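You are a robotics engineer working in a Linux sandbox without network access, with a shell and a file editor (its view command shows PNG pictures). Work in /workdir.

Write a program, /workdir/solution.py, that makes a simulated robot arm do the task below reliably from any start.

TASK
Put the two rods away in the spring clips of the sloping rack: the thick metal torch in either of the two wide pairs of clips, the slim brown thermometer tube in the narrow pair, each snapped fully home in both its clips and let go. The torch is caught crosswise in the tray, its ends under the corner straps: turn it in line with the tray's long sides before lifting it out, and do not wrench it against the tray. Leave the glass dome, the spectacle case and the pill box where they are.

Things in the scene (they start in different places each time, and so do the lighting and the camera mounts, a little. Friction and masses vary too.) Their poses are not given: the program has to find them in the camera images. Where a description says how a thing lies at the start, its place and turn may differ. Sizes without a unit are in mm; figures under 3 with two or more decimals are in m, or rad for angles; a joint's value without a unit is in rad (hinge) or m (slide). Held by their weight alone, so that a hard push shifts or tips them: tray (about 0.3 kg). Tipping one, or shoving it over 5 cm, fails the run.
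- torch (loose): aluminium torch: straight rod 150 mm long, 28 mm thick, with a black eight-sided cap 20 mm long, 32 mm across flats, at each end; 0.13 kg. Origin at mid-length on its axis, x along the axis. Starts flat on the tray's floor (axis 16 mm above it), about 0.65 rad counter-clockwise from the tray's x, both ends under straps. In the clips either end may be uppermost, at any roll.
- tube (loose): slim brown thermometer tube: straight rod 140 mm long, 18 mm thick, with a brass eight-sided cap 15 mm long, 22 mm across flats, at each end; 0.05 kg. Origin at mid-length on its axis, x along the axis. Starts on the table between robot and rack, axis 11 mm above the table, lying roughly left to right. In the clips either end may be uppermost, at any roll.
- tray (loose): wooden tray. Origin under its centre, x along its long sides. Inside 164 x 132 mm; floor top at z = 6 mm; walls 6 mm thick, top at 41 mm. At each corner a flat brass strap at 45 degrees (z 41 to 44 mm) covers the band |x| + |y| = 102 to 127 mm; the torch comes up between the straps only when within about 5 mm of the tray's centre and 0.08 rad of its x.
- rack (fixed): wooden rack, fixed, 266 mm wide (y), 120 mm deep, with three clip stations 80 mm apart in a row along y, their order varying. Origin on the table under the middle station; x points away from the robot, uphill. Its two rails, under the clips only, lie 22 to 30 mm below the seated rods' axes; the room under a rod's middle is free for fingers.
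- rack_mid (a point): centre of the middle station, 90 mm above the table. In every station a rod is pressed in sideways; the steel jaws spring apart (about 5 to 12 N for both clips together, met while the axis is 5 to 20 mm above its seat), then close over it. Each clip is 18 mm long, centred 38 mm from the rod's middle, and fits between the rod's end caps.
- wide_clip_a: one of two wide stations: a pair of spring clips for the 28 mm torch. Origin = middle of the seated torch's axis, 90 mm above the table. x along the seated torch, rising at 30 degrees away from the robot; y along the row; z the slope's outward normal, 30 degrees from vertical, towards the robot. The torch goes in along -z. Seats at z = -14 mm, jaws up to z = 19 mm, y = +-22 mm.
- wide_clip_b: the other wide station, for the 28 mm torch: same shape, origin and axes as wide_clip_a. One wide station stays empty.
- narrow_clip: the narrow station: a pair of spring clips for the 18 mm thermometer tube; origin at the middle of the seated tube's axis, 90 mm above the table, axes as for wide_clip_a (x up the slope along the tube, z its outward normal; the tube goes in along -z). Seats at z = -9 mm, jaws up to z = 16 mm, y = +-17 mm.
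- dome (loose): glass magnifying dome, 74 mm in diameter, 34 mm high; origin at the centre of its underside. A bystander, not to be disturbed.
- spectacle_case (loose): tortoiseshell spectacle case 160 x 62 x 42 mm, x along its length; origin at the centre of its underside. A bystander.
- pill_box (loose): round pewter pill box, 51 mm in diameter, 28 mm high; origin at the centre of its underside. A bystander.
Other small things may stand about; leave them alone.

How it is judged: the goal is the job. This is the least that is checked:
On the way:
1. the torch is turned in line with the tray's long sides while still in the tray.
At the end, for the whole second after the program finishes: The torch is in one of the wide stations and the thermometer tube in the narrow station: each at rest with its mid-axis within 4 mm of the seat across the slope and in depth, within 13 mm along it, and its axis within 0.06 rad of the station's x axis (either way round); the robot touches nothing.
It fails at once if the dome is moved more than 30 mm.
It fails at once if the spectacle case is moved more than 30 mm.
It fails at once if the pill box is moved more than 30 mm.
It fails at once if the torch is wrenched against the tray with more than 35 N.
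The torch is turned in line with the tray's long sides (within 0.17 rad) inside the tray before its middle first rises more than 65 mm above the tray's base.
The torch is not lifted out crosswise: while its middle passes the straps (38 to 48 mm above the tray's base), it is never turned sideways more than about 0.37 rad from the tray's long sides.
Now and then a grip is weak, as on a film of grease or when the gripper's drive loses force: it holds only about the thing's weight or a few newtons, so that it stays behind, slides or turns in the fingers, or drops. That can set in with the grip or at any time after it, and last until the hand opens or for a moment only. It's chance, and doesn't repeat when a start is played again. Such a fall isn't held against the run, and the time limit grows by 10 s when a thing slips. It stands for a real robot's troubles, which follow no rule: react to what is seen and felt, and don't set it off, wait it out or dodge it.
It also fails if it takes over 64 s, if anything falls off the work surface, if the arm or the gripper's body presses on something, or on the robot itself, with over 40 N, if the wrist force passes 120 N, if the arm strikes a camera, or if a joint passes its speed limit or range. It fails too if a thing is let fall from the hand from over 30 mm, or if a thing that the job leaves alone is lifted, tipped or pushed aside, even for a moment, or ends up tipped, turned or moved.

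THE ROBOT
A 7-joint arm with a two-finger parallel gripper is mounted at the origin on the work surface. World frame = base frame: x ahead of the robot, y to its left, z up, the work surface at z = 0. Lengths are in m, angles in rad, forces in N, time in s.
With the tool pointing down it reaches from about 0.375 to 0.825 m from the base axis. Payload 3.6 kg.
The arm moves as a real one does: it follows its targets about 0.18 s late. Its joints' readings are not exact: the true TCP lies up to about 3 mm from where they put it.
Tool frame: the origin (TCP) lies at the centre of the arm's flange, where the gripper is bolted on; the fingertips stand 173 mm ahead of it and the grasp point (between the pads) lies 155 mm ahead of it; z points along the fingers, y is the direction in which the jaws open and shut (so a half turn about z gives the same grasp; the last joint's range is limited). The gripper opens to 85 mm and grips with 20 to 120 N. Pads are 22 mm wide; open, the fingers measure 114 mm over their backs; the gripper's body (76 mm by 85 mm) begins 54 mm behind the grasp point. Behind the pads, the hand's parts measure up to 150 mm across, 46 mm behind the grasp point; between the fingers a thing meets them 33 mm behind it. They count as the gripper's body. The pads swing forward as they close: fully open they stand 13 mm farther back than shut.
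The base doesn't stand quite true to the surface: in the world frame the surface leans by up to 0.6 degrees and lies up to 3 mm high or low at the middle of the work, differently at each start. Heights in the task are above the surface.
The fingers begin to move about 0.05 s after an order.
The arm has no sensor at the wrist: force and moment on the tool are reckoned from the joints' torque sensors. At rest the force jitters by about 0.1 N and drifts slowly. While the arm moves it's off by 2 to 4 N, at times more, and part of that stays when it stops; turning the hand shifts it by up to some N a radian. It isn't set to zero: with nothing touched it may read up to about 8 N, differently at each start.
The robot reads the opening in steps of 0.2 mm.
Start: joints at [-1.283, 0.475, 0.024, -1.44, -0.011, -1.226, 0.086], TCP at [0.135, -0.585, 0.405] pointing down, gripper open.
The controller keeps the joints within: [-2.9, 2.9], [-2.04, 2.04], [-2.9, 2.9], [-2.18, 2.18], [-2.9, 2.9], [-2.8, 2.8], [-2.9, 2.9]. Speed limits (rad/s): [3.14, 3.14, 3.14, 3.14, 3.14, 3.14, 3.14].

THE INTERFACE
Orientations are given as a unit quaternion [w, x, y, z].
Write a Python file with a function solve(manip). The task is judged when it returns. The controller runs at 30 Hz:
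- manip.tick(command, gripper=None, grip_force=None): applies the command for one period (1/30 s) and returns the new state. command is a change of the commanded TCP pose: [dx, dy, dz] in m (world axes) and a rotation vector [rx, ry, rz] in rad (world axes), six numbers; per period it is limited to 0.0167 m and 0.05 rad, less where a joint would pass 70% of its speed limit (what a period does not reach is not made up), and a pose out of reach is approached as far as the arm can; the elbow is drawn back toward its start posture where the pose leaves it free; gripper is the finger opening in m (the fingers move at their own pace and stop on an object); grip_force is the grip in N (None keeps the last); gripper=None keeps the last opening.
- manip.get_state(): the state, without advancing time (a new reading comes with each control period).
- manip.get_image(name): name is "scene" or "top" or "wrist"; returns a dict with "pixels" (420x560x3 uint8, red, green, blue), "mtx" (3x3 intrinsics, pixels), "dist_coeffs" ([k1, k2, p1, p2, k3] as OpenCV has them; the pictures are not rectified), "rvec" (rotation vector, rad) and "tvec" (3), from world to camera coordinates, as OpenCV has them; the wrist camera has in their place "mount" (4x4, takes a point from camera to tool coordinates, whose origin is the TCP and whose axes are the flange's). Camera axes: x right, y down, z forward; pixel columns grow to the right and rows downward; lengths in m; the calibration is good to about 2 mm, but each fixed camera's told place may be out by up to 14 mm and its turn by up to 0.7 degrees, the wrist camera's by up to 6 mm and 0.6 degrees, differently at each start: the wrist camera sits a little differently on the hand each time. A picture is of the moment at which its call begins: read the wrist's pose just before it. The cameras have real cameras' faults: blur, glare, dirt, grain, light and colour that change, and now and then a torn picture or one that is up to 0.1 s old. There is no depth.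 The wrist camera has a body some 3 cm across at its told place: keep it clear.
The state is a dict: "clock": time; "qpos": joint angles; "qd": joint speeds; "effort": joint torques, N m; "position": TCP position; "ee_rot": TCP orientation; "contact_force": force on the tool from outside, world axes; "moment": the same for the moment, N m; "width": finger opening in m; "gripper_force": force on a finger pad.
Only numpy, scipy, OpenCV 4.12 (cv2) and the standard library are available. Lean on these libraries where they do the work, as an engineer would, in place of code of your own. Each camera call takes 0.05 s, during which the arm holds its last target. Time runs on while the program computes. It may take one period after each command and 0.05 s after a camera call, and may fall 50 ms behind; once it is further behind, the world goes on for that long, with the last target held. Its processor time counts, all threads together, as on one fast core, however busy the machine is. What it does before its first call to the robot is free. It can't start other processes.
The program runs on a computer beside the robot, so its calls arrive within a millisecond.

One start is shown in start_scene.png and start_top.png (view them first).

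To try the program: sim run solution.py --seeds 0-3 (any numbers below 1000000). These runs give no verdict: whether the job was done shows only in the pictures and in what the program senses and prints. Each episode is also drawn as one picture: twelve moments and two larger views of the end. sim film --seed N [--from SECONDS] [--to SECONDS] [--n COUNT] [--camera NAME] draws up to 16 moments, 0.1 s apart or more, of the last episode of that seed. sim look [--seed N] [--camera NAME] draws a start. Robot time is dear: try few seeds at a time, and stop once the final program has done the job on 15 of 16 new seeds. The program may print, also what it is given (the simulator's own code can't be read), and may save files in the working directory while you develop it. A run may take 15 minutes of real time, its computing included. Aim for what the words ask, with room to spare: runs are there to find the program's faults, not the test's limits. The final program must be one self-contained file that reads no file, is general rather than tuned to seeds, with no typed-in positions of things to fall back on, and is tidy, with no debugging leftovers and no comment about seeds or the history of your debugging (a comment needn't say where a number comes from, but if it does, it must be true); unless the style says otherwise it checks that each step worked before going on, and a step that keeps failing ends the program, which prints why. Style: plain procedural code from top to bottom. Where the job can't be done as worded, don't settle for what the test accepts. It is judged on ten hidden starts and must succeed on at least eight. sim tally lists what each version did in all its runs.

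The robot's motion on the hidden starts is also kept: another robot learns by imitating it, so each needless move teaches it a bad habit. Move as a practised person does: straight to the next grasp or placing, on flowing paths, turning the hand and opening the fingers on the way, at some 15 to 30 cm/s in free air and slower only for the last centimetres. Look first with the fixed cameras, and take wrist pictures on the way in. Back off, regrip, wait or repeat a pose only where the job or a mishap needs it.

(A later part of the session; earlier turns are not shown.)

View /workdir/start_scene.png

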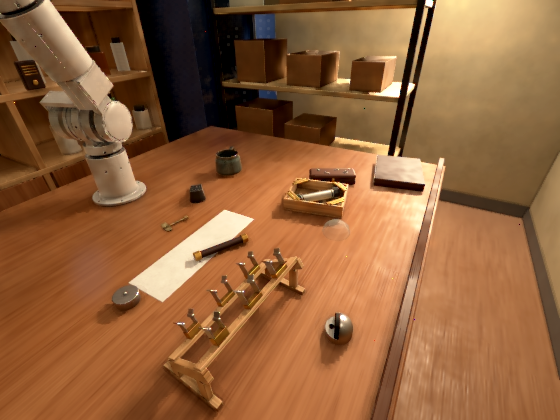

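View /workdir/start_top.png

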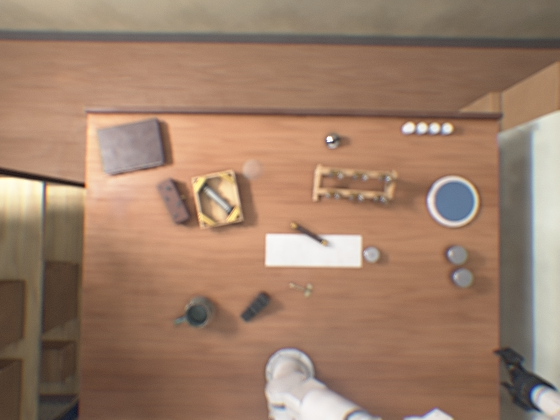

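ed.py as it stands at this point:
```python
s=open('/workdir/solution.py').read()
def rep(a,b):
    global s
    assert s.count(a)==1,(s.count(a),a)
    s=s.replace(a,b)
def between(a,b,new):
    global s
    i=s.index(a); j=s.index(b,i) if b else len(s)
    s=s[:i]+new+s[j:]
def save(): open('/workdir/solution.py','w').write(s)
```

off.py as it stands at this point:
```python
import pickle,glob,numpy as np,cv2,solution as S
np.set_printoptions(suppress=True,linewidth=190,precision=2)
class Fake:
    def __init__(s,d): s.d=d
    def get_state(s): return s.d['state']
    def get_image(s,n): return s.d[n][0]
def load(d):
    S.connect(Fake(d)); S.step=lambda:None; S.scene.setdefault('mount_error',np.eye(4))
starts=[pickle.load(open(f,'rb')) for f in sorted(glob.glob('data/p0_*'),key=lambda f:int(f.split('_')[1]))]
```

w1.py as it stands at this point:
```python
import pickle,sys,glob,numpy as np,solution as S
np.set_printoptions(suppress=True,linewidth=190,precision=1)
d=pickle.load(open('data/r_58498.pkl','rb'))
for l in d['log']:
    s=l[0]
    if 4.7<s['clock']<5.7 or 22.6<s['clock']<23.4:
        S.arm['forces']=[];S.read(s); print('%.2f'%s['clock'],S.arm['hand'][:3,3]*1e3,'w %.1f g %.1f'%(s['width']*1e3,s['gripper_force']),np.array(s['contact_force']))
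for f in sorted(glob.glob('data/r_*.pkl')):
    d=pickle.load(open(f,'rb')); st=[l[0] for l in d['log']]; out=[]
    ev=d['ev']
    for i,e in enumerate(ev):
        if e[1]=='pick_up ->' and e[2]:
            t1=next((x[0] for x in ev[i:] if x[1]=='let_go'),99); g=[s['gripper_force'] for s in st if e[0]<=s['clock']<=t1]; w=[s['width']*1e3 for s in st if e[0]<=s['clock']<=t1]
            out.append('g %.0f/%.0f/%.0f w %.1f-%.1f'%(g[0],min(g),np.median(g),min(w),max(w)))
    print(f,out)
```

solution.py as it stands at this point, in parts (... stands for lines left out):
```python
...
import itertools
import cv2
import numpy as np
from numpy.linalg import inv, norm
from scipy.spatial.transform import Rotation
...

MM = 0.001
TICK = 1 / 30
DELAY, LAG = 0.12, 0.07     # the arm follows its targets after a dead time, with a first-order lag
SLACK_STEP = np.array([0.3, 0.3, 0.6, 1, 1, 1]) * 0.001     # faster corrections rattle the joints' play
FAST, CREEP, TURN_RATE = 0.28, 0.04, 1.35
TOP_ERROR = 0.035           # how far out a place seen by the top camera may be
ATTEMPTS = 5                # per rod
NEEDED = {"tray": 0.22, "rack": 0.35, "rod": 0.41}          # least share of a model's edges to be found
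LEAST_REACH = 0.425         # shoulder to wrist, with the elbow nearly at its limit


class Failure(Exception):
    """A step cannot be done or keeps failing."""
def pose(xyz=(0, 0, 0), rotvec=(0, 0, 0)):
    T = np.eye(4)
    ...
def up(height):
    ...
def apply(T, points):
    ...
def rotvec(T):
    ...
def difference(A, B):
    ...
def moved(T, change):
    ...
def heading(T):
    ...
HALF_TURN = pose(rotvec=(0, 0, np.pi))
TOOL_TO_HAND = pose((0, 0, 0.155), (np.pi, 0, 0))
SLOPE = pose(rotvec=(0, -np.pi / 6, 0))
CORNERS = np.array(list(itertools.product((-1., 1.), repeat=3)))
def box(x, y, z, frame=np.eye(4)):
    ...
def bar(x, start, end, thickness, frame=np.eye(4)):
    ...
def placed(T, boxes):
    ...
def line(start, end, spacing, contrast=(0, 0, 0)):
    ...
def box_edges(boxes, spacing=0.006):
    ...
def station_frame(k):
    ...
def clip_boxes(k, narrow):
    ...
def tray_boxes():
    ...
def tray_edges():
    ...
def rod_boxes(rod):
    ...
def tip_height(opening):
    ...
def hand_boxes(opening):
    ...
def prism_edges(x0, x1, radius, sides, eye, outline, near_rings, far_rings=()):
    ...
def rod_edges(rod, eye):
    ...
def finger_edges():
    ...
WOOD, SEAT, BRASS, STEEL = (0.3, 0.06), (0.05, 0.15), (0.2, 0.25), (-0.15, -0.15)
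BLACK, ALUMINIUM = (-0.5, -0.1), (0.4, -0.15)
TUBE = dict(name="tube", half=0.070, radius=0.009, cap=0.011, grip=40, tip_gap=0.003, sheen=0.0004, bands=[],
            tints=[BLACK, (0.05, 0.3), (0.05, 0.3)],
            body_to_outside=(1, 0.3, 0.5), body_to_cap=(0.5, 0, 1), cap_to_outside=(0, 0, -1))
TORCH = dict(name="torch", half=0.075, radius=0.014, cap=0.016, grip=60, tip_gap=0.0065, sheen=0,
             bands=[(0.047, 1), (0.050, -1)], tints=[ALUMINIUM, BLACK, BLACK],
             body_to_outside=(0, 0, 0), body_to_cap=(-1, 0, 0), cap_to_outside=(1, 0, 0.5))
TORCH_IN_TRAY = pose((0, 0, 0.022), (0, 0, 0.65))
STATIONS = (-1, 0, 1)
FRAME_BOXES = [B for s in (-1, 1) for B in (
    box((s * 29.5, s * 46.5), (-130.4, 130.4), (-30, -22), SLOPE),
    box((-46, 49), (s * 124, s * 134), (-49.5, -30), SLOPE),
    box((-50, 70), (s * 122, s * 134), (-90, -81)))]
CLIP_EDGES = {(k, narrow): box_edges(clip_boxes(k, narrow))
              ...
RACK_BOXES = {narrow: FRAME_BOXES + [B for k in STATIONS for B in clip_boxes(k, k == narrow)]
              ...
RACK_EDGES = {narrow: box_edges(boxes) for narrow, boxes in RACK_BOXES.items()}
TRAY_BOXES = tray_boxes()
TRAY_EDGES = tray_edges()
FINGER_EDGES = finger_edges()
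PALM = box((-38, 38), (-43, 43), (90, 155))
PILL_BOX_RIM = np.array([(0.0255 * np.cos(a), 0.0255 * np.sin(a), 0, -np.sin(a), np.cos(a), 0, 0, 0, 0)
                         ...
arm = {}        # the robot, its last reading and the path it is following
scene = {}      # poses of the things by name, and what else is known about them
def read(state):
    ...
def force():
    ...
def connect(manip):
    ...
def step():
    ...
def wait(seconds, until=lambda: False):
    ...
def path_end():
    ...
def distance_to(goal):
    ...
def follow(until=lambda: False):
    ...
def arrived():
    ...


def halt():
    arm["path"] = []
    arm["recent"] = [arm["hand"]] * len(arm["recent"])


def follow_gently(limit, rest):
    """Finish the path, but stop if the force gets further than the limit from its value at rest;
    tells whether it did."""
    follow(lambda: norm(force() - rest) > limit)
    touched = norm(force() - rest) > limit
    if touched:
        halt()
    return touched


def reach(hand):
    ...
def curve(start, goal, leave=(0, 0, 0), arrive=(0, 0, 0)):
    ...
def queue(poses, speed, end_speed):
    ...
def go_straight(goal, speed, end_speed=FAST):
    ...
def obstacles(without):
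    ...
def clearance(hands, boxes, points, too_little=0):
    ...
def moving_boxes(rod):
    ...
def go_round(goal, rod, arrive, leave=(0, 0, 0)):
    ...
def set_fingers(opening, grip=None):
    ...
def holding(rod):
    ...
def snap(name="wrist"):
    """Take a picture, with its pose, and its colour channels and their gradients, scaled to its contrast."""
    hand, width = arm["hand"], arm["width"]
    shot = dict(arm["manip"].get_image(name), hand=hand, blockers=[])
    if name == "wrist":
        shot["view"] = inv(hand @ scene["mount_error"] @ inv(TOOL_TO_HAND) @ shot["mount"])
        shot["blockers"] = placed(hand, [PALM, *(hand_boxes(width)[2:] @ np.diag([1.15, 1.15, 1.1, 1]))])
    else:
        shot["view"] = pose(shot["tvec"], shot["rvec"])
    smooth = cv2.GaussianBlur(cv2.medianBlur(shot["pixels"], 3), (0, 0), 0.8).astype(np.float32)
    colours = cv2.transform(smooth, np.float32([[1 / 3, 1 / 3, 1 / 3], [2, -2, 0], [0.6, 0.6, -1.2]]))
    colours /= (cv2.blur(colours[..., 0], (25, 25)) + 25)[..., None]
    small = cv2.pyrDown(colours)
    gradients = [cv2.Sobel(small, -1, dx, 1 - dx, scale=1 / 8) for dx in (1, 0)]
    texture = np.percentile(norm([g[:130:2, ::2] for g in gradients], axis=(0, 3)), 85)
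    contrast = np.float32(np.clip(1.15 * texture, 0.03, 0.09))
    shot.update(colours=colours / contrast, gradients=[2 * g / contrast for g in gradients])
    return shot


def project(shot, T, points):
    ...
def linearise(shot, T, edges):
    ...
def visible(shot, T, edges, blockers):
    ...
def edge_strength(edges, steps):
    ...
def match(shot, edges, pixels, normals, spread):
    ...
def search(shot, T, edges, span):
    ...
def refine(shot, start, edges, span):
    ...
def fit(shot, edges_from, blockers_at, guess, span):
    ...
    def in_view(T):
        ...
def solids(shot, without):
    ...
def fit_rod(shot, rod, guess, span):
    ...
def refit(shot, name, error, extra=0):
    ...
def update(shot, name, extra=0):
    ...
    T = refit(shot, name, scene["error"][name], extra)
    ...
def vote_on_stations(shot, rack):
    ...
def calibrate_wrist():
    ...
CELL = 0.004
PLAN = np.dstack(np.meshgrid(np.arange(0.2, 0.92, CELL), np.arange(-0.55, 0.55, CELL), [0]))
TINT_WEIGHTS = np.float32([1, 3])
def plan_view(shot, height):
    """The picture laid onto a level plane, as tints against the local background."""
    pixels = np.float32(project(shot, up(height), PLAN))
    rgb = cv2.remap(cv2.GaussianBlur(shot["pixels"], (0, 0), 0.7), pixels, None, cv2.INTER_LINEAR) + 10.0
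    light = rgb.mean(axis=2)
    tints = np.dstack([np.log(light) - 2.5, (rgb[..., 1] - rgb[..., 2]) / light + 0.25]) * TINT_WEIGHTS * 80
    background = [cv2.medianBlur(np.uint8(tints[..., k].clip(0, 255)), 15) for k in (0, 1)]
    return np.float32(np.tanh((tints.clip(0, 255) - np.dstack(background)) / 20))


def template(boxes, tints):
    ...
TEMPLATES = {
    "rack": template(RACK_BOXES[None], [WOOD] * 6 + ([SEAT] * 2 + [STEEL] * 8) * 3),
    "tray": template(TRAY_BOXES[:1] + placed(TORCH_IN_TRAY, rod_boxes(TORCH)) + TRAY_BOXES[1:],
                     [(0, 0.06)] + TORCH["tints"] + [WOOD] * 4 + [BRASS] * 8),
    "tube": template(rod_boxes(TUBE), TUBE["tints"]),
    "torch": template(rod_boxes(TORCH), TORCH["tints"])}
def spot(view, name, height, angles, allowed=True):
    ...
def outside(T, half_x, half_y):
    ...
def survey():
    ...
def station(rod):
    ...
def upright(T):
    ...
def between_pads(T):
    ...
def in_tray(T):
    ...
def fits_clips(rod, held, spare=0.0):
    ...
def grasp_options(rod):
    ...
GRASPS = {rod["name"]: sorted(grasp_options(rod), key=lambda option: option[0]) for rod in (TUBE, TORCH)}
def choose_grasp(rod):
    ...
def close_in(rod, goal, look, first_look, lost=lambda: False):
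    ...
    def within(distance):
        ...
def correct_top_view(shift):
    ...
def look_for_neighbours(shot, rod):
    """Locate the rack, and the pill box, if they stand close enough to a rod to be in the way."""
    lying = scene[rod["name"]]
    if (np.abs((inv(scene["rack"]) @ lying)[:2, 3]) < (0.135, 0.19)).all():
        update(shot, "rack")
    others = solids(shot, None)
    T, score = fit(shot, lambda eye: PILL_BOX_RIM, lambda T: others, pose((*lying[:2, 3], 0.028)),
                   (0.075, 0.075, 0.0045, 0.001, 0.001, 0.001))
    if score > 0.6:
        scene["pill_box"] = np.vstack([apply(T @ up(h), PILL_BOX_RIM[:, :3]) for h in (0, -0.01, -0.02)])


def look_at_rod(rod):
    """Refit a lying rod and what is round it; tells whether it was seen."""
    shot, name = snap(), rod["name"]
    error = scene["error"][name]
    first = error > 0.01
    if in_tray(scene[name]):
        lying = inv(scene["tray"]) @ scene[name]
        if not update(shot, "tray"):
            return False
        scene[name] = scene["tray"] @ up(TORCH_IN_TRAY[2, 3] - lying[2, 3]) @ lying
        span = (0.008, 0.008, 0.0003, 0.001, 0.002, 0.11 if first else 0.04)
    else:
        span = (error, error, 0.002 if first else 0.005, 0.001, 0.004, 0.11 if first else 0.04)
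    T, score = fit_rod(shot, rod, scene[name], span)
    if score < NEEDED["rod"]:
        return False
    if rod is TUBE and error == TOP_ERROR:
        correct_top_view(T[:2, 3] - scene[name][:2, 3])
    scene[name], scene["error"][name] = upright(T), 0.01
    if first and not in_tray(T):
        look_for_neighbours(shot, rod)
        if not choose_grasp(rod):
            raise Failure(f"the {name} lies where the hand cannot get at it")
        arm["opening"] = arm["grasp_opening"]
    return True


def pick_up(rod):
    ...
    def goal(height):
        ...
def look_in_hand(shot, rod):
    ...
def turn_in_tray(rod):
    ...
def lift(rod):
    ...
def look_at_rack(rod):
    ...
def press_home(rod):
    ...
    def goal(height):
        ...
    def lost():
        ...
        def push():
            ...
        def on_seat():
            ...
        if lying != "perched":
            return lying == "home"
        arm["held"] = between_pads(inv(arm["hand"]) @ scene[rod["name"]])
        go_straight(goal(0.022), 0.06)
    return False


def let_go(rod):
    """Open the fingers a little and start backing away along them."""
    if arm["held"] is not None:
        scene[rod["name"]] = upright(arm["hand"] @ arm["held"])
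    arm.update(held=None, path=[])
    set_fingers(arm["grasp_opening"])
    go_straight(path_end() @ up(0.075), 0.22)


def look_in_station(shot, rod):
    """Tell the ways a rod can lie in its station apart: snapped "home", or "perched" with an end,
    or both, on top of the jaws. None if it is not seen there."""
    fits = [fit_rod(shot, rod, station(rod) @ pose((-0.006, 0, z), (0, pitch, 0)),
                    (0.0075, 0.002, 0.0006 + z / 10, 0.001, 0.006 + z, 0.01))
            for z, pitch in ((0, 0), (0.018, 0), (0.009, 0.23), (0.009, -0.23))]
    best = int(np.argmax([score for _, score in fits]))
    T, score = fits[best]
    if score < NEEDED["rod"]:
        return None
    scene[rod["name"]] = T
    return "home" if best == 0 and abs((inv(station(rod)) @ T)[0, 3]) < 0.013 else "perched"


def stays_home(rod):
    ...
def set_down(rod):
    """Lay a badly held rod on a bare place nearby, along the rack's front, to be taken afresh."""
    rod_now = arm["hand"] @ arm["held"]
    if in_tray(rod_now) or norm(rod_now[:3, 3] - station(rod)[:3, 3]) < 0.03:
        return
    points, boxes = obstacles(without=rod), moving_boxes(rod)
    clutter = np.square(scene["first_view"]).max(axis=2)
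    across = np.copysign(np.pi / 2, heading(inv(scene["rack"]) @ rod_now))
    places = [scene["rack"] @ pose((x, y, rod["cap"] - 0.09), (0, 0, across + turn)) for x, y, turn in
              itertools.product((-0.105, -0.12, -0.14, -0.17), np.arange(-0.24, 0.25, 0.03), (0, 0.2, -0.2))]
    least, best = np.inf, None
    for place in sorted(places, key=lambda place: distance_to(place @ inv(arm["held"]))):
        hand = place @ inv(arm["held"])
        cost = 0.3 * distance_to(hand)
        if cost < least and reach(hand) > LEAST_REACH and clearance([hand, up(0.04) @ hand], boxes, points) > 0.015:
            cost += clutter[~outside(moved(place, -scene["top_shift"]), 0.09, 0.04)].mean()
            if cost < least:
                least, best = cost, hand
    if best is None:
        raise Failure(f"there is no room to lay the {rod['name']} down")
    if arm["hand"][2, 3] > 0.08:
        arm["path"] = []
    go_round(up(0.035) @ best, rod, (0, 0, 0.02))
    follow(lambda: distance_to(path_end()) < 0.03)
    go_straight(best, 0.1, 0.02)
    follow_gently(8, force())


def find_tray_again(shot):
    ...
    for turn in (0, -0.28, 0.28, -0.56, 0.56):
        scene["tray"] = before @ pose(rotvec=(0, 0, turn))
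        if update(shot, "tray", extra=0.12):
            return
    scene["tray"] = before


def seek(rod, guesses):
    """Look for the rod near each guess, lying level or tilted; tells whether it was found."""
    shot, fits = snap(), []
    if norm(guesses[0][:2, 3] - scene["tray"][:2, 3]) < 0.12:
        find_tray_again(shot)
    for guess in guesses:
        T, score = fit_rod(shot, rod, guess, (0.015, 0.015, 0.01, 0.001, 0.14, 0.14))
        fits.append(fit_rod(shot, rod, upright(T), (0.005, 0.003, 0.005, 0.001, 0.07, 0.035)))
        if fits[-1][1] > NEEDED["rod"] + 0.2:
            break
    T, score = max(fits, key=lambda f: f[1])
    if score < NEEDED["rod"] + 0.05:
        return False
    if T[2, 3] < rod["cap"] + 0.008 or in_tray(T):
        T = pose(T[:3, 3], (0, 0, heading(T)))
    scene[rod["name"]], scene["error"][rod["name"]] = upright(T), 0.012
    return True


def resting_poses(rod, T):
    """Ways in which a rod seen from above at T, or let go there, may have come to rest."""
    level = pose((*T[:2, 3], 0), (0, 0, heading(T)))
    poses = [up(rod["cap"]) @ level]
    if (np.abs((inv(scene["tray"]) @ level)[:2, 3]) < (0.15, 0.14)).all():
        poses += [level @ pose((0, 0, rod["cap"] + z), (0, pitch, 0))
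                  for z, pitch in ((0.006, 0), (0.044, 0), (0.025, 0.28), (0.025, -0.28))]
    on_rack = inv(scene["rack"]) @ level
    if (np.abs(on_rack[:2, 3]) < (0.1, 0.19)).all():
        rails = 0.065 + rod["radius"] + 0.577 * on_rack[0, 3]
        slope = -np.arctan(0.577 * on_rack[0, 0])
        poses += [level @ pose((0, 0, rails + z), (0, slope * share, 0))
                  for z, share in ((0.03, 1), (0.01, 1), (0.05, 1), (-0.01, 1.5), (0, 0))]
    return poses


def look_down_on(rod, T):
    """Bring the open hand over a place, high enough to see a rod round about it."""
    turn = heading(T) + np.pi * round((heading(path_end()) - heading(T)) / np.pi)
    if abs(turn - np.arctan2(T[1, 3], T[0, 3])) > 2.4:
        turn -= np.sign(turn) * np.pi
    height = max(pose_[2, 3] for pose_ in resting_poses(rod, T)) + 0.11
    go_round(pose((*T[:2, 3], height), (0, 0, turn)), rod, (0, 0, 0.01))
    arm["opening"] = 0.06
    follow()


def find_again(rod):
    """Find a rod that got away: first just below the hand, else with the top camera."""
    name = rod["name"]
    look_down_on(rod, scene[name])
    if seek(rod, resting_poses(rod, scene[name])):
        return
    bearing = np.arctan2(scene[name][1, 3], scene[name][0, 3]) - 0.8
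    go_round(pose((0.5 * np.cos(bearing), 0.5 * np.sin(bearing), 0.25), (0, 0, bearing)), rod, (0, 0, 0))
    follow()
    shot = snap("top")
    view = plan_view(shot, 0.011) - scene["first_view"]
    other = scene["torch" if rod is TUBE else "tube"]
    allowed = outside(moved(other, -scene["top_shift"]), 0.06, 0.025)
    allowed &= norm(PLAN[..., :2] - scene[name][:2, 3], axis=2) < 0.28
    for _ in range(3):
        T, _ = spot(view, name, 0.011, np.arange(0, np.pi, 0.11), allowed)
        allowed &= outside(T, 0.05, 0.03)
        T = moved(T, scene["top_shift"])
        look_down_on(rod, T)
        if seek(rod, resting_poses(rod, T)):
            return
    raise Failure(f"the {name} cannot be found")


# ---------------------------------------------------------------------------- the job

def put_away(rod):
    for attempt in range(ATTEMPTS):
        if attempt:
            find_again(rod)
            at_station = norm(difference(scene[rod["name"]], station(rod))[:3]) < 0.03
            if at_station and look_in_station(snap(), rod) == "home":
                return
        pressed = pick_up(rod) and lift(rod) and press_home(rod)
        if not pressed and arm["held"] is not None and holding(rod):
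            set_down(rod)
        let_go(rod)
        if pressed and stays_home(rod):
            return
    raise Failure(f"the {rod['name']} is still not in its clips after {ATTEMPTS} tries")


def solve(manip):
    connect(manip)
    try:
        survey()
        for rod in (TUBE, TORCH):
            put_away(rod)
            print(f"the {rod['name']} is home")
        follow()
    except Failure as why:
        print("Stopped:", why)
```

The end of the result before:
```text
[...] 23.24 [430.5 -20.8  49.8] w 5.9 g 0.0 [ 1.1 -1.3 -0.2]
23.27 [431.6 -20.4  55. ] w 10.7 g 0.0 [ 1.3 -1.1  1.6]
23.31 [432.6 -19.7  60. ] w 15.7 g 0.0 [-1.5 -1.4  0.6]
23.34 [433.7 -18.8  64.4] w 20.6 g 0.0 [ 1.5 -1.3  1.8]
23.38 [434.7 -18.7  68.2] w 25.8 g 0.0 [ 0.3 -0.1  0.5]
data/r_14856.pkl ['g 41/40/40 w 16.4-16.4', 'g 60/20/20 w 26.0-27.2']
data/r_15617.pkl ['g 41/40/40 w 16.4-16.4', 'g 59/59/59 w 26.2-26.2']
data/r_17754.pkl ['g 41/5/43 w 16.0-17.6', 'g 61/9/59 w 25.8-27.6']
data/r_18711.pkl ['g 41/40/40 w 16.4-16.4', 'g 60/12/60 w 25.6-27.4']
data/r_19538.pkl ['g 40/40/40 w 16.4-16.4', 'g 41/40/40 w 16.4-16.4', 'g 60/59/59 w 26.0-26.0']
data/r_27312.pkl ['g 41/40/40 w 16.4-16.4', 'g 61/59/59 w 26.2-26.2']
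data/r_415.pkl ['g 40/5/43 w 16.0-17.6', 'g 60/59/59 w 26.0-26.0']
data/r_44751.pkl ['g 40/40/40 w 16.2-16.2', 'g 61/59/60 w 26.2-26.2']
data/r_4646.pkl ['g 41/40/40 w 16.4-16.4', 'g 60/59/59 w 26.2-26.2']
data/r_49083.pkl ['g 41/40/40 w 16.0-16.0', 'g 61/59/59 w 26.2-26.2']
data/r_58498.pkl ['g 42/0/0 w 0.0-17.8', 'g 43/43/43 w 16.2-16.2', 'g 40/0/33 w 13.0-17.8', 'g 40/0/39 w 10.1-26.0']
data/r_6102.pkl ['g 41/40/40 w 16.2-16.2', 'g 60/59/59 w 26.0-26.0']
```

```bash
cd /workdir && cat > e2.py <<'E'
import ed
from ed import *
rep('''    pixels = np.float32(project(shot, up(height), PLAN))
    rgb = cv2.remap(cv2.GaussianBlur(shot["pixels"], (0, 0), 0.7), pixels, None, cv2.INTER_LINEAR) + 10.0
''','''    pixels = np.float32(project(shot, up(height), PLAN))
    blurred = cv2.GaussianBlur(shot["pixels"], (0, 0), max(0.7, 0.4 * CELL * shot["mtx"][0, 0] / shot["eye"][2]))
    rgb = cv2.remap(blurred, pixels, None, cv2.INTER_LINEAR, borderMode=cv2.BORDER_REPLICATE) + 10.0
''')
rep('''    smooth = cv2.GaussianBlur(cv2.medianBlur''','''    shot["eye"] = inv(shot["view"])[:3, 3]
    smooth = cv2.GaussianBlur(cv2.medianBlur''')
rep('''    if (np.abs((inv(scene["rack"]) @ lying)[:2, 3]) < (0.135, 0.19)).all():
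        update''','''    if scene["error"]["rack"] > 0.01 and (np.abs((inv(scene["rack"]) @ lying)[:2, 3]) < (0.135, 0.19)).all():
        update''')
rep('''    if score < NEEDED["rod"]:
        return False
    if rod is TUBE and''','''    if score < NEEDED["rod"] or T[2, 3] < rod["cap"] - 0.008:
        return False
    if rod is TUBE and''')
between('def let_go(rod):','def look_in_station','''def let_go(rod, retreat):
    """Open the fingers a little and start backing away along them."""
    if arm["held"] is not None:
        scene[rod["name"]] = upright(arm["hand"] @ arm["held"])
    arm.update(held=None, path=[])
    set_fingers(arm["grasp_opening"])
    go_straight(path_end() @ up(retreat), 0.22)


''')
rep('''    follow(lambda: distance_to(path_end()) < 0.03)
    go_straight(best, 0.1, 0.02)
    follow_gently(8, force())
''','''    follow(lambda: distance_to(path_end()) < 0.06 or not holding(rod))
    go_straight(best, 0.08, 0.02)
    follow_gently(8, force(), lambda: not holding(rod))
''')
rep('''def follow_gently(limit, rest):''','''def follow_gently(limit, rest, until=lambda: False):''')
rep('''    follow(lambda: norm(force() - rest) > limit)
    touched''','''    follow(lambda: norm(force() - rest) > limit or until())
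    touched''')
between('def seek(rod, guesses):','# ---------------------------------------------------------------------------- the job','''def resting_poses(rod, T):
    """Ways in which a rod above or below T, and with its heading, may have come to rest."""
    level = pose((*T[:2, 3], 0), (0, 0, heading(T)))
    poses = [up(rod["cap"]) @ level]
    if (np.abs((inv(scene["tray"]) @ level)[:2, 3]) < (0.15, 0.14)).all():
        poses += [level @ pose((0, 0, rod["cap"] + z), (0, pitch, 0))
                  for z, pitch in ((0.006, 0), (0.044, 0), (0.025, 0.28), (0.025, -0.28))]
    on_rack = inv(scene["rack"]) @ level
    if (np.abs(on_rack[:2, 3]) < (0.12, 0.19)).all():
        rails = max(0.04, 0.065 + rod["radius"] + 0.577 * on_rack[0, 3])
        slope = -np.arctan(0.577 * on_rack[0, 0])
        poses += [level @ pose((0, 0, rails + z), (0, slope * share, 0))
                  for z, share in ((0.03, 1), (0.01, 1), (0.05, 1), (0, 1.5), (0, 0))]
    return poses


def sightings(view, rod, height, allowed):
    """The three level poses, away from the other rod, at which a plan view looks most like this one."""
    allowed = allowed & outside(scene["torch" if rod is TUBE else "tube"], 0.05, 0.02)
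    for _ in range(3):
        T, _ = spot(view, rod["name"], height, np.arange(0, np.pi, 0.11), allowed)
        allowed &= outside(T, 0.03, 0.015)
        yield T


def guesses(shot, rod, expected):
    """Poses to try: where the rod is expected, then wherever the wrist picture shows its like."""
    yield resting_poses(rod, expected)[in_tray(pose((*expected[:2, 3], 0)))]
    cells = np.c_[(PLAN + (0, 0, 0.04)).reshape(-1, 3), np.arange(PLAN[..., 0].size)]
    cells = cells[norm(cells[:, :2] - shot["hand"][:2, 3], axis=1) < 0.2]
    shows = np.zeros(PLAN.shape[:2], bool)
    shows.flat[visible(shot, np.eye(4), cells, shot["blockers"])[:, 3].astype(int)] = True
    for T in sightings(plan_view(shot, 0.04) * shows[..., None], rod, 0.04, shows):
        ray = (shot["eye"] - T[:3, 3]) / (shot["eye"][2] - 0.04)
        for resting in resting_poses(rod, T):
            yield pose(ray * (1, 1, 0) * (resting[2, 3] - 0.04)) @ resting


def seek(rod, expected):
    """Look for the rod below the hand, lying level or tilted; tells whether it was found."""
    shot, fits = snap(), []
    if norm(expected[:2, 3] - scene["tray"][:2, 3]) < 0.12:
        find_tray_again(shot)
    for guess in guesses(shot, rod, expected):
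        T, score = fit_rod(shot, rod, guess, (0.015, 0.01, 0.01, 0.001, 0.14, 0.11))
        fits.append(fit_rod(shot, rod, upright(T), (0.01, 0.003, 0.005, 0.001, 0.07, 0.035)))
        if fits[-1][1] > NEEDED["rod"] + 0.25:
            break
    T, score = max(fits, key=lambda f: f[1])
    if score < NEEDED["rod"] + 0.05:
        return False
    if T[2, 3] < rod["cap"] + 0.008 or in_tray(T):
        T = pose(T[:3, 3], (0, 0, heading(T)))
    scene[rod["name"]], scene["error"][rod["name"]] = upright(T), 0.012
    return True


def look_down_on(rod, T):
    """Bring the open hand over a place, high enough to see a rod round about it."""
    turn = heading(T) + np.pi * round((heading(path_end()) - heading(T)) / np.pi)
    if abs(turn - np.arctan2(T[1, 3], T[0, 3])) > 2.4:
        turn -= np.sign(turn) * np.pi
    height = max(resting[2, 3] for resting in resting_poses(rod, T)) + 0.11
    go_round(pose((*T[:2, 3], height), (0, 0, turn)), rod, (0, 0, 0))
    follow(lambda: arm["hand"][2, 3] > height - 0.05)
    arm["opening"] = 0.07
    follow()


def find_again(rod):
    """Find a rod that got away: first just below the hand, else with the top camera."""
    expected = scene[rod["name"]]
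    look_down_on(rod, expected)
    if seek(rod, expected):
        return
    bearing = np.arctan2(expected[1, 3], expected[0, 3]) - 0.8
    go_round(pose((0.5 * np.cos(bearing), 0.5 * np.sin(bearing), 0.25), (0, 0, bearing)), rod, (0, 0, 0))
    follow()
    changes = plan_view(snap("top"), 0.011) - scene["first_view"]
    for T in sightings(changes, rod, 0.011, norm(PLAN[..., :2] - expected[:2, 3], axis=2) < 0.3):
        T = moved(T, scene["top_shift"])
        look_down_on(rod, T)
        if seek(rod, T):
            return
    raise Failure(f"the {rod['name']} cannot be found")


''')
rep('''        let_go(rod)
''','''        let_go(rod, 0.075 if pressed else 0.035)
''')
rep('ATTEMPTS = 5 ','ATTEMPTS = 7 ')
save()
E
python e2.py
cat > o10.py <<'E'
from off import *
import time,sys
from numpy.linalg import inv,norm
load(starts[0]); tiles=[]
for fn in sorted(glob.glob('data/r_*.pkl')):
    d=pickle.load(open(fn,'rb')); seen=set()
    for f in d['fits']:
        if not f['who'].startswith('fit_rod') or f['im'] in seen: continue
        name=f['who'].split(':')[1]; rod=S.TUBE if name=='tube' else S.TORCH
        best=max((g for g in d['fits'] if g['im']==f['im'] and g['who']==f['who']),key=lambda g:g['sc'])
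        if norm(f['hand'][:3,3]-best['T'][:3,3])<.085: continue
        seen.add(f['im']); S.scene.update(f['scene']); S.scene.setdefault('pill_box',np.zeros((0,3))); S.scene['error']=dict(f['scene']['error'])
        t=d['ims'][f['im']][1]; st=min((l[0] for l in d['log']),key=lambda s:abs(s['clock']-t)); S.arm.update(hand=f['hand'],width=st['width'],manip=Fake({'wrist':[d['ims'][f['im']][2]]}))
        S.find_tray_again=lambda s:None
        exp=best['T']@S.pose((.03,.04,0),(0,0,.7)); t0=time.process_time(); ok=S.seek(rod,exp); dt=time.process_time()-t0
        T=S.scene[name]; e=inv(best['T'])@T
        print(fn[7:-4],f['im'],name,'%.2f'%best['sc'],ok,e[:3,3]*1e3,'%.2f %.2f'%(e[1,0],e[2,0]),'%.2fs'%dt,flush=True)
E
OMP_NUM_THREADS=1 python o10.py
```

```text
Traceback (most recent call last):
  File "/workdir/o10.py", line 15, in <module>
    exp=best['T']@S.pose((.03,.04,0),(0,0,.7)); t0=time.process_time(); ok=S.seek(rod,exp); dt=time.process_time()-t0
                                                                           ~~~~~~^^^^^^^^^
  File "/workdir/solution.py", line 1118, in seek
    for guess in guesses(shot, rod, expected):
                 ~~~~~~~^^^^^^^^^^^^^^^^^^^^^
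  File "/workdir/solution.py", line 1102, in guesses
    yield resting_poses(rod, expected)[in_tray(pose((*expected[:2, 3], 0)))]
          ~~~~~~~~~~~~~~~~~~~~~~~~~~~~^^^^^^^^^^^^^^^^^^^^^^^^^^^^^^^^^^^^^^
TypeError: list indices must be integers or slices, not numpy.bool
```

```bash
cd /workdir && cat > e3.py <<'E'
from ed import *
rep('''    yield resting_poses(rod, expected)[in_tray(pose((*expected[:2, 3], 0)))]
''','''    yield resting_poses(rod, expected)[1 if in_tray(pose((*expected[:2, 3], 0))) else 0]
''')
save()
E
python e3.py; OMP_NUM_THREADS=1 python o10.py
```

```text
14856 3 tube 0.65 True [-2.68  0.19 -3.41] -0.00 -0.00 0.62s
14856 4 tube 0.69 True [-1.05 -0.04  0.21] -0.00 -0.00 0.64s
14856 11 torch 0.58 True [-0.68  0.24 -0.09] 0.00 -0.00 3.65s
14856 12 torch 0.72 True [-2.18 -0.07 -4.25] -0.00 0.00 0.71s
15617 3 tube 0.63 True [-4.6   0.57 -7.56] -0.00 0.00 0.56s
15617 4 tube 0.71 True [-0.32  0.02 -1.08] -0.00 0.00 0.54s
15617 9 torch 0.66 True [-0.26  0.01 -1.09] 0.00 -0.00 0.92s
15617 10 torch 0.75 True [ 0.06 -0.01  0.24] -0.00 -0.00 0.71s
17754 3 tube 0.45 True [ -4.24   1.84 -14.66] 0.01 -0.00 0.61s
17754 4 tube 0.48 True [ 0.77 -0.02  1.44] -0.00 -0.00 2.40s
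17754 11 tube 0.51 True [-14.07  -0.53 -15.51] -0.00 -0.11 1.76s
17754 13 torch 0.53 True [0.85 0.01 1.7 ] -0.00 -0.00 5.06s
18711 3 tube 0.61 True [ 0.43 -0.2   2.91] -0.00 -0.00 1.69s
18711 4 tube 0.78 True [-1.46 -0.01 -3.83] -0.00 -0.00 0.67s
18711 9 torch 0.42 True [-0.15 -1.38 -0.97] -0.01 0.00 4.16s
18711 12 torch 0.90 True [0.01 0.   0.02] -0.00 0.01 0.76s
18711 13 torch 0.00 True [ 31.77 369.82 -97.1 ] 0.54 -0.42 0.53s
18711 14 torch 0.87 True [-0.59 -0.02 -1.92] -0.00 -0.00 0.94s
18711 15 torch 0.84 True [-0.52 -0.02 -0.96] -0.00 0.00 0.71s
19538 3 tube 0.57 True [ 0.9  -3.31  8.51] -0.03 0.06 5.16s
19538 4 tube 0.69 True [-0.45 -0.2   2.33] 0.00 0.00 0.64s
19538 5 tube 0.76 True [-0.29 -0.01  0.33] 0.00 0.00 0.61s
19538 6 tube 0.80 True [ 0.03 -0.    0.43] 0.00 -0.01 0.94s
19538 7 tube 0.80 True [-0.16  0.   -0.25] -0.00 -0.00 0.96s
19538 8 tube 0.78 True [-0.47 -0.01 -1.42] -0.00 -0.00 0.90s
19538 12 torch 0.58 True [-1.97 -5.27 -8.58] 0.06 -0.00 6.05s
19538 13 torch 0.74 True [-1.75 -0.03 -3.34] 0.00 0.00 0.96s
27312 3 tube 0.70 True [-0.15 -0.07  0.  ] -0.00 -0.00 0.59s
27312 4 tube 0.72 True [-0.08 -0.02 -0.33] 0.00 -0.00 0.63s
27312 9 torch 0.54 True [ -7.41  -0.41 -18.77] 0.05 0.00 0.75s
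27312 10 torch 0.70 True [-0.23 -0.02 -0.35] -0.00 0.00 0.74s
415 3 tube 0.79 True [ 0.02  0.07 -1.23] 0.00 -0.00 0.70s
415 4 tube 0.79 True [-0.22  0.01 -0.52] -0.00 0.00 0.59s
415 8 torch 0.50 True [-1.2   1.16 -3.06] 0.06 -0.00 4.01s
415 9 torch 0.75 True [-1.39 -0.04 -2.57] -0.00 0.00 0.71s
44751 3 tube 0.63 True [ -2.89  -1.7  -11.  ] -0.00 -0.00 0.56s
44751 4 tube 0.63 True [-1.25 -0.46 -4.88] -0.01 0.00 0.56s
44751 10 tube 0.61 True [-12.28  -0.19 -11.78] -0.00 -0.17 1.51s
44751 12 torch 0.77 True [-0.49 -0.05 -0.83] -0.00 0.00 0.69s
4646 2 tube 0.41 True [-1.31 -0.4  -0.39] -0.01 -0.00 1.68s
4646 3 tube 0.50 True [-1.48 -0.1  -1.58] -0.01 -0.00 0.75s
4646 7 torch 0.41 True [-0.04 -0.44 -0.31] 0.02 -0.00 4.78s
4646 8 torch 0.68 True [-1.    0.15 -1.9 ] 0.00 0.00 0.76s
49083 3 tube 0.37 False [ 7.37 -9.64  0.76] -0.01 -0.00 5.04s
49083 4 tube 0.48 True [0.19 0.46 0.7 ] 0.01 -0.00 4.32s
49083 5 tube 0.61 True [-1.6  -1.02 -4.58] -0.01 0.00 0.67s
49083 9 torch 0.35 False [-0.99  1.41 -0.06] 0.08 0.00 5.58s
49083 10 torch 0.55 True [ 0.88 -0.12  3.16] 0.01 0.00 6.34s
49083 11 torch 0.70 True [ 0.65 -0.01  1.52] 0.00 0.00 0.80s
58498 3 tube 0.57 True [ 0.84 -2.65  6.5 ] -0.02 -0.00 5.10s
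58498 4 tube 0.65 True [-0.32 -0.22  2.31] 0.00 -0.00 0.63s
58498 5 tube 0.76 True [-0.03  0.01 -0.42] 0.00 -0.00 0.79s
58498 6 tube 0.12 True [-10.92  44.4   12.89] -0.51 0.04 0.71s
58498 8 tube 0.78 True [-0.1   0.    1.04] -0.00 -0.01 0.86s
58498 9 tube 0.68 True [-2.23  0.73 -4.94] -0.00 0.00 0.92s
58498 10 tube 0.68 True [-2.05 -0.18 -2.28] 0.00 0.00 0.95s
58498 11 tube 0.85 True [ 0.01 -0.    0.41] 0.00 -0.01 0.99s
58498 12 tube 0.83 True [ 0.12 -0.01  0.81] -0.00 -0.00 1.02s
58498 13 tube 0.79 True [-0.19 -0.   -0.83] -0.00 -0.00 0.94s
58498 14 tube 0.85 True [-0.    0.   -0.01] 0.00 -0.01 0.99s
58498 15 tube 0.82 True [0.1  0.01 0.18] -0.00 -0.00 0.96s
58498 16 tube 0.81 True [-0.26  0.01 -1.17] 0.00 0.00 0.63s
58498 17 tube 0.47 True [  8.03   3.42 -11.97] 0.13 -0.50 0.77s
58498 18 tube 0.48 True [  3.1    3.47 -14.33] 0.11 -0.50 0.68s
58498 19 tube 0.42 True [ 7.25  1.1  -6.88] 0.08 -0.50 0.63s
58498 20 tube 0.44 True [11.18  0.15 -0.63] 0.04 -0.50 0.67s
58498 21 tube 0.44 True [18.1  -0.54  7.97] 0.03 -0.50 0.73s
58498 22 tube 0.44 True [18.3  -0.49  8.44] 0.03 -0.50 0.59s
6102 3 tube 0.67 True [-1.6   0.23 -2.66] -0.00 0.00 0.74s
6102 9 torch 0.57 True [-0.79  0.35 -1.95] 0.01 -0.00 4.48s
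6102 10 torch 0.73 True [-0.72 -0.02 -1.33] 0.00 0.00 1.09s
```

```bash
cd /workdir && cat > e4.py <<'E'
from ed import *
between('    for guess in guesses(shot, rod, expected):','def look_down_on','''    for guess in guesses(shot, rod, expected):
        flat = guess[2, 3] < rod["cap"] + 0.01
        rise, pitch = (0.002, 0.004) if flat else (0.01, 0.14)
        T, score = fit_rod(shot, rod, guess, (0.015, 0.01, rise, 0.001, pitch, 0.11))
        T, score = fit_rod(shot, rod, upright(T), (0.01, 0.003, rise / 2, 0.001, pitch / 2, 0.035))
        if flat or T[2, 3] - rod["half"] * abs(T[2, 0]) > 0.004:
            fits.append((score + 0.06 * flat, T))
        if fits[-1][0] > NEEDED["rod"] + 0.27:
            break
    score, T = max(fits, key=lambda f: f[0])
    if score < NEEDED["rod"] + 0.08:
        return False
    scene[rod["name"]], scene["error"][rod["name"]] = upright(T), 0.012
    return True


''')
rep('''"""Look for the rod below the hand, lying level or tilted; tells whether it was found."""''','''"""Look for the rod below the hand; tells whether it was found. Lying flat is likelier than
    being propped up on something, and leaves less to be fitted."""''')
save()
E
python e4.py; OMP_NUM_THREADS=1 python o10.py | awk '{printf "%s%s", $0, (NR%2?"   |   ":"\n")}'
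```

```text
14856 3 tube 0.65 True [ 0.05 -0.01  0.06] -0.00 0.00 0.61s   |   14856 4 tube 0.69 True [-0.7  -0.03 -2.3 ] -0.00 -0.00 0.67s
14856 11 torch 0.58 True [-0.21  0.23 -1.44] 0.00 -0.00 4.66s   |   14856 12 torch 0.72 True [0.29 0.01 0.75] -0.00 -0.00 0.71s
15617 3 tube 0.63 True [-2.96  0.29 -3.21] 0.00 -0.00 0.51s   |   15617 4 tube 0.71 True [-0.04 -0.   -0.36] 0.00 0.00 0.51s
15617 9 torch 0.66 True [-0.43 -0.03 -2.1 ] 0.00 -0.00 0.58s   |   15617 10 torch 0.75 True [-0.06 -0.01 -0.1 ] -0.00 -0.01 0.58s
17754 3 tube 0.45 True [ 0.48 -0.2   1.46] -0.00 -0.00 0.54s   |   17754 4 tube 0.48 True [ 0.55 -0.05  0.38] -0.00 -0.00 0.51s
17754 11 tube 0.51 True [-12.74  -0.43 -11.61] -0.01 -0.14 4.90s   |   17754 13 torch 0.53 True [-0.44  0.01 -0.86] 0.00 -0.00 0.57s
18711 3 tube 0.61 True [ 0.02 -0.01  0.06] 0.00 0.00 1.04s   |   18711 4 tube 0.78 True [ 0.04 -0.    0.11] 0.00 0.00 0.44s
18711 9 torch 0.42 True [ 1.17 -2.14  3.53] -0.05 0.00 4.22s   |   18711 12 torch 0.90 True [ 0.04  0.   -0.04] 0.00 0.01 0.61s
18711 13 torch 0.00 True [ 31.94 369.88 -96.98] 0.54 -0.42 0.49s   |   18711 14 torch 0.87 True [-0.06 -0.   -0.24] 0.00 -0.00 0.61s
18711 15 torch 0.84 True [0.17 0.01 0.56] -0.00 0.00 0.64s   |   19538 3 tube 0.57 True [-0.01 -0.01  0.01] -0.00 0.00 5.20s
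19538 4 tube 0.69 True [-0.06 -0.02  0.37] -0.00 -0.00 0.54s   |   19538 5 tube 0.76 True [ 0.05  0.01 -0.17] 0.00 0.00 0.53s
19538 6 tube 0.80 True [ 0.16 -0.    0.41] 0.00 -0.01 0.53s   |   19538 7 tube 0.80 True [-0.05  0.   -0.3 ] -0.00 0.00 0.53s
19538 8 tube 0.78 True [-0.05 -0.   -0.27] 0.00 0.00 0.53s   |   19538 12 torch 0.58 True [-1.12 -4.47 -9.85] 0.03 -0.00 4.80s
19538 13 torch 0.74 True [ 0.14 -0.01  0.3 ] -0.00 0.00 0.74s   |   27312 3 tube 0.70 True [ 0.09 -0.01  0.22] 0.00 0.00 0.39s
27312 4 tube 0.72 True [-0.29 -0.17 -2.6 ] -0.00 -0.00 0.39s   |   27312 9 torch 0.54 True [-2.05  1.29 -9.6 ] 0.01 0.00 3.35s
27312 10 torch 0.70 True [0.27 0.04 0.67] 0.00 0.00 0.54s   |   415 3 tube 0.79 True [-0.02  0.03 -0.19] 0.00 0.00 0.39s
415 4 tube 0.79 True [-0.08 -0.01 -0.58] 0.00 -0.00 0.36s   |   415 8 torch 0.50 True [ 0.31 -0.91  2.11] 0.01 -0.00 3.43s
415 9 torch 0.75 True [0.18 0.01 0.61] 0.00 -0.00 0.49s   |   44751 3 tube 0.63 True [1.72 1.19 7.  ] 0.01 -0.00 0.38s
44751 4 tube 0.63 True [ 0.02 -0.03  0.09] -0.00 0.00 0.40s   |   44751 10 tube 0.61 True [-12.28  -0.19 -11.78] -0.00 -0.17 1.40s
44751 12 torch 0.77 True [-0.23 -0.02 -0.4 ] -0.00 -0.00 0.50s   |   4646 2 tube 0.41 True [-0.09 -0.42 -0.07] -0.00 0.00 0.46s
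4646 3 tube 0.50 True [-0.14 -0.24 -0.36] -0.01 -0.00 0.42s   |   4646 7 torch 0.41 True [-0.01 -0.4  -0.26] 0.01 -0.00 3.93s
4646 8 torch 0.68 True [-0.1   0.05 -0.36] 0.00 0.00 0.49s   |   49083 3 tube 0.37 False [ 7.37 -9.64  0.76] -0.01 -0.00 3.73s
49083 4 tube 0.48 True [0.13 0.17 0.26] 0.00 -0.00 4.78s   |   49083 5 tube 0.61 True [-0.02 -0.02 -0.1 ] -0.00 -0.00 4.75s
49083 9 torch 0.35 False [-0.99  1.41 -0.06] 0.08 0.00 4.35s   |   49083 10 torch 0.55 True [0.32 0.03 1.32] 0.01 0.00 3.23s
49083 11 torch 0.70 True [ 0.19 -0.    0.45] 0.00 0.00 0.43s   |   58498 3 tube 0.57 True [ 0.01 -0.07  0.09] -0.00 -0.00 4.28s
58498 4 tube 0.65 True [-0.03 -0.01  0.49] -0.00 -0.00 0.37s   |   58498 5 tube 0.76 True [ 0.23  0.03 -0.86] 0.00 0.00 0.38s
58498 6 tube 0.12 True [-12.51  46.02   8.72] -0.54 0.04 0.38s   |   58498 8 tube 0.78 True [-0.11  0.03 -1.31] -0.00 -0.01 0.43s
58498 9 tube 0.68 True [-1.51  0.52 -3.48] -0.00 0.00 0.43s   |   58498 10 tube 0.68 True [-0.53 -0.   -0.87] -0.00 0.00 0.44s
58498 11 tube 0.85 True [-0.17  0.01 -0.96] -0.00 -0.01 0.35s   |   58498 12 tube 0.83 True [-0.05  0.01 -0.56] -0.00 -0.00 0.35s
58498 13 tube 0.79 True [-0.09 -0.   -0.43] 0.00 -0.00 0.36s   |   58498 14 tube 0.85 True [-0.2   0.01 -1.4 ] -0.00 -0.01 0.35s
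58498 15 tube 0.82 True [-0.07  0.01 -0.93] -0.00 -0.00 0.34s   |   58498 16 tube 0.81 True [-0.11  0.01 -0.55] 0.00 -0.00 0.36s
58498 17 tube 0.47 True [  6.23   3.97 -14.17] 0.14 -0.50 0.39s   |   58498 18 tube 0.48 True [  1.25   3.93 -16.63] 0.12 -0.50 0.35s
58498 19 tube 0.42 True [ 7.06  1.1  -6.98] 0.08 -0.50 0.36s   |   58498 20 tube 0.44 True [11.16  0.16 -0.72] 0.04 -0.50 0.36s
58498 21 tube 0.44 True [17.5  -0.47  7.36] 0.03 -0.50 0.36s   |   58498 22 tube 0.44 True [18.   -0.46  8.12] 0.03 -0.50 0.37s
6102 3 tube 0.67 True [-0.04  0.01 -0.02] 0.00 -0.00 0.59s   |   6102 9 torch 0.57 True [ 0.16 -0.22  1.06] 0.00 -0.00 3.64s
6102 10 torch 0.73 True [ 0.2  -0.    0.49] 0.00 0.00 0.46s   |
```

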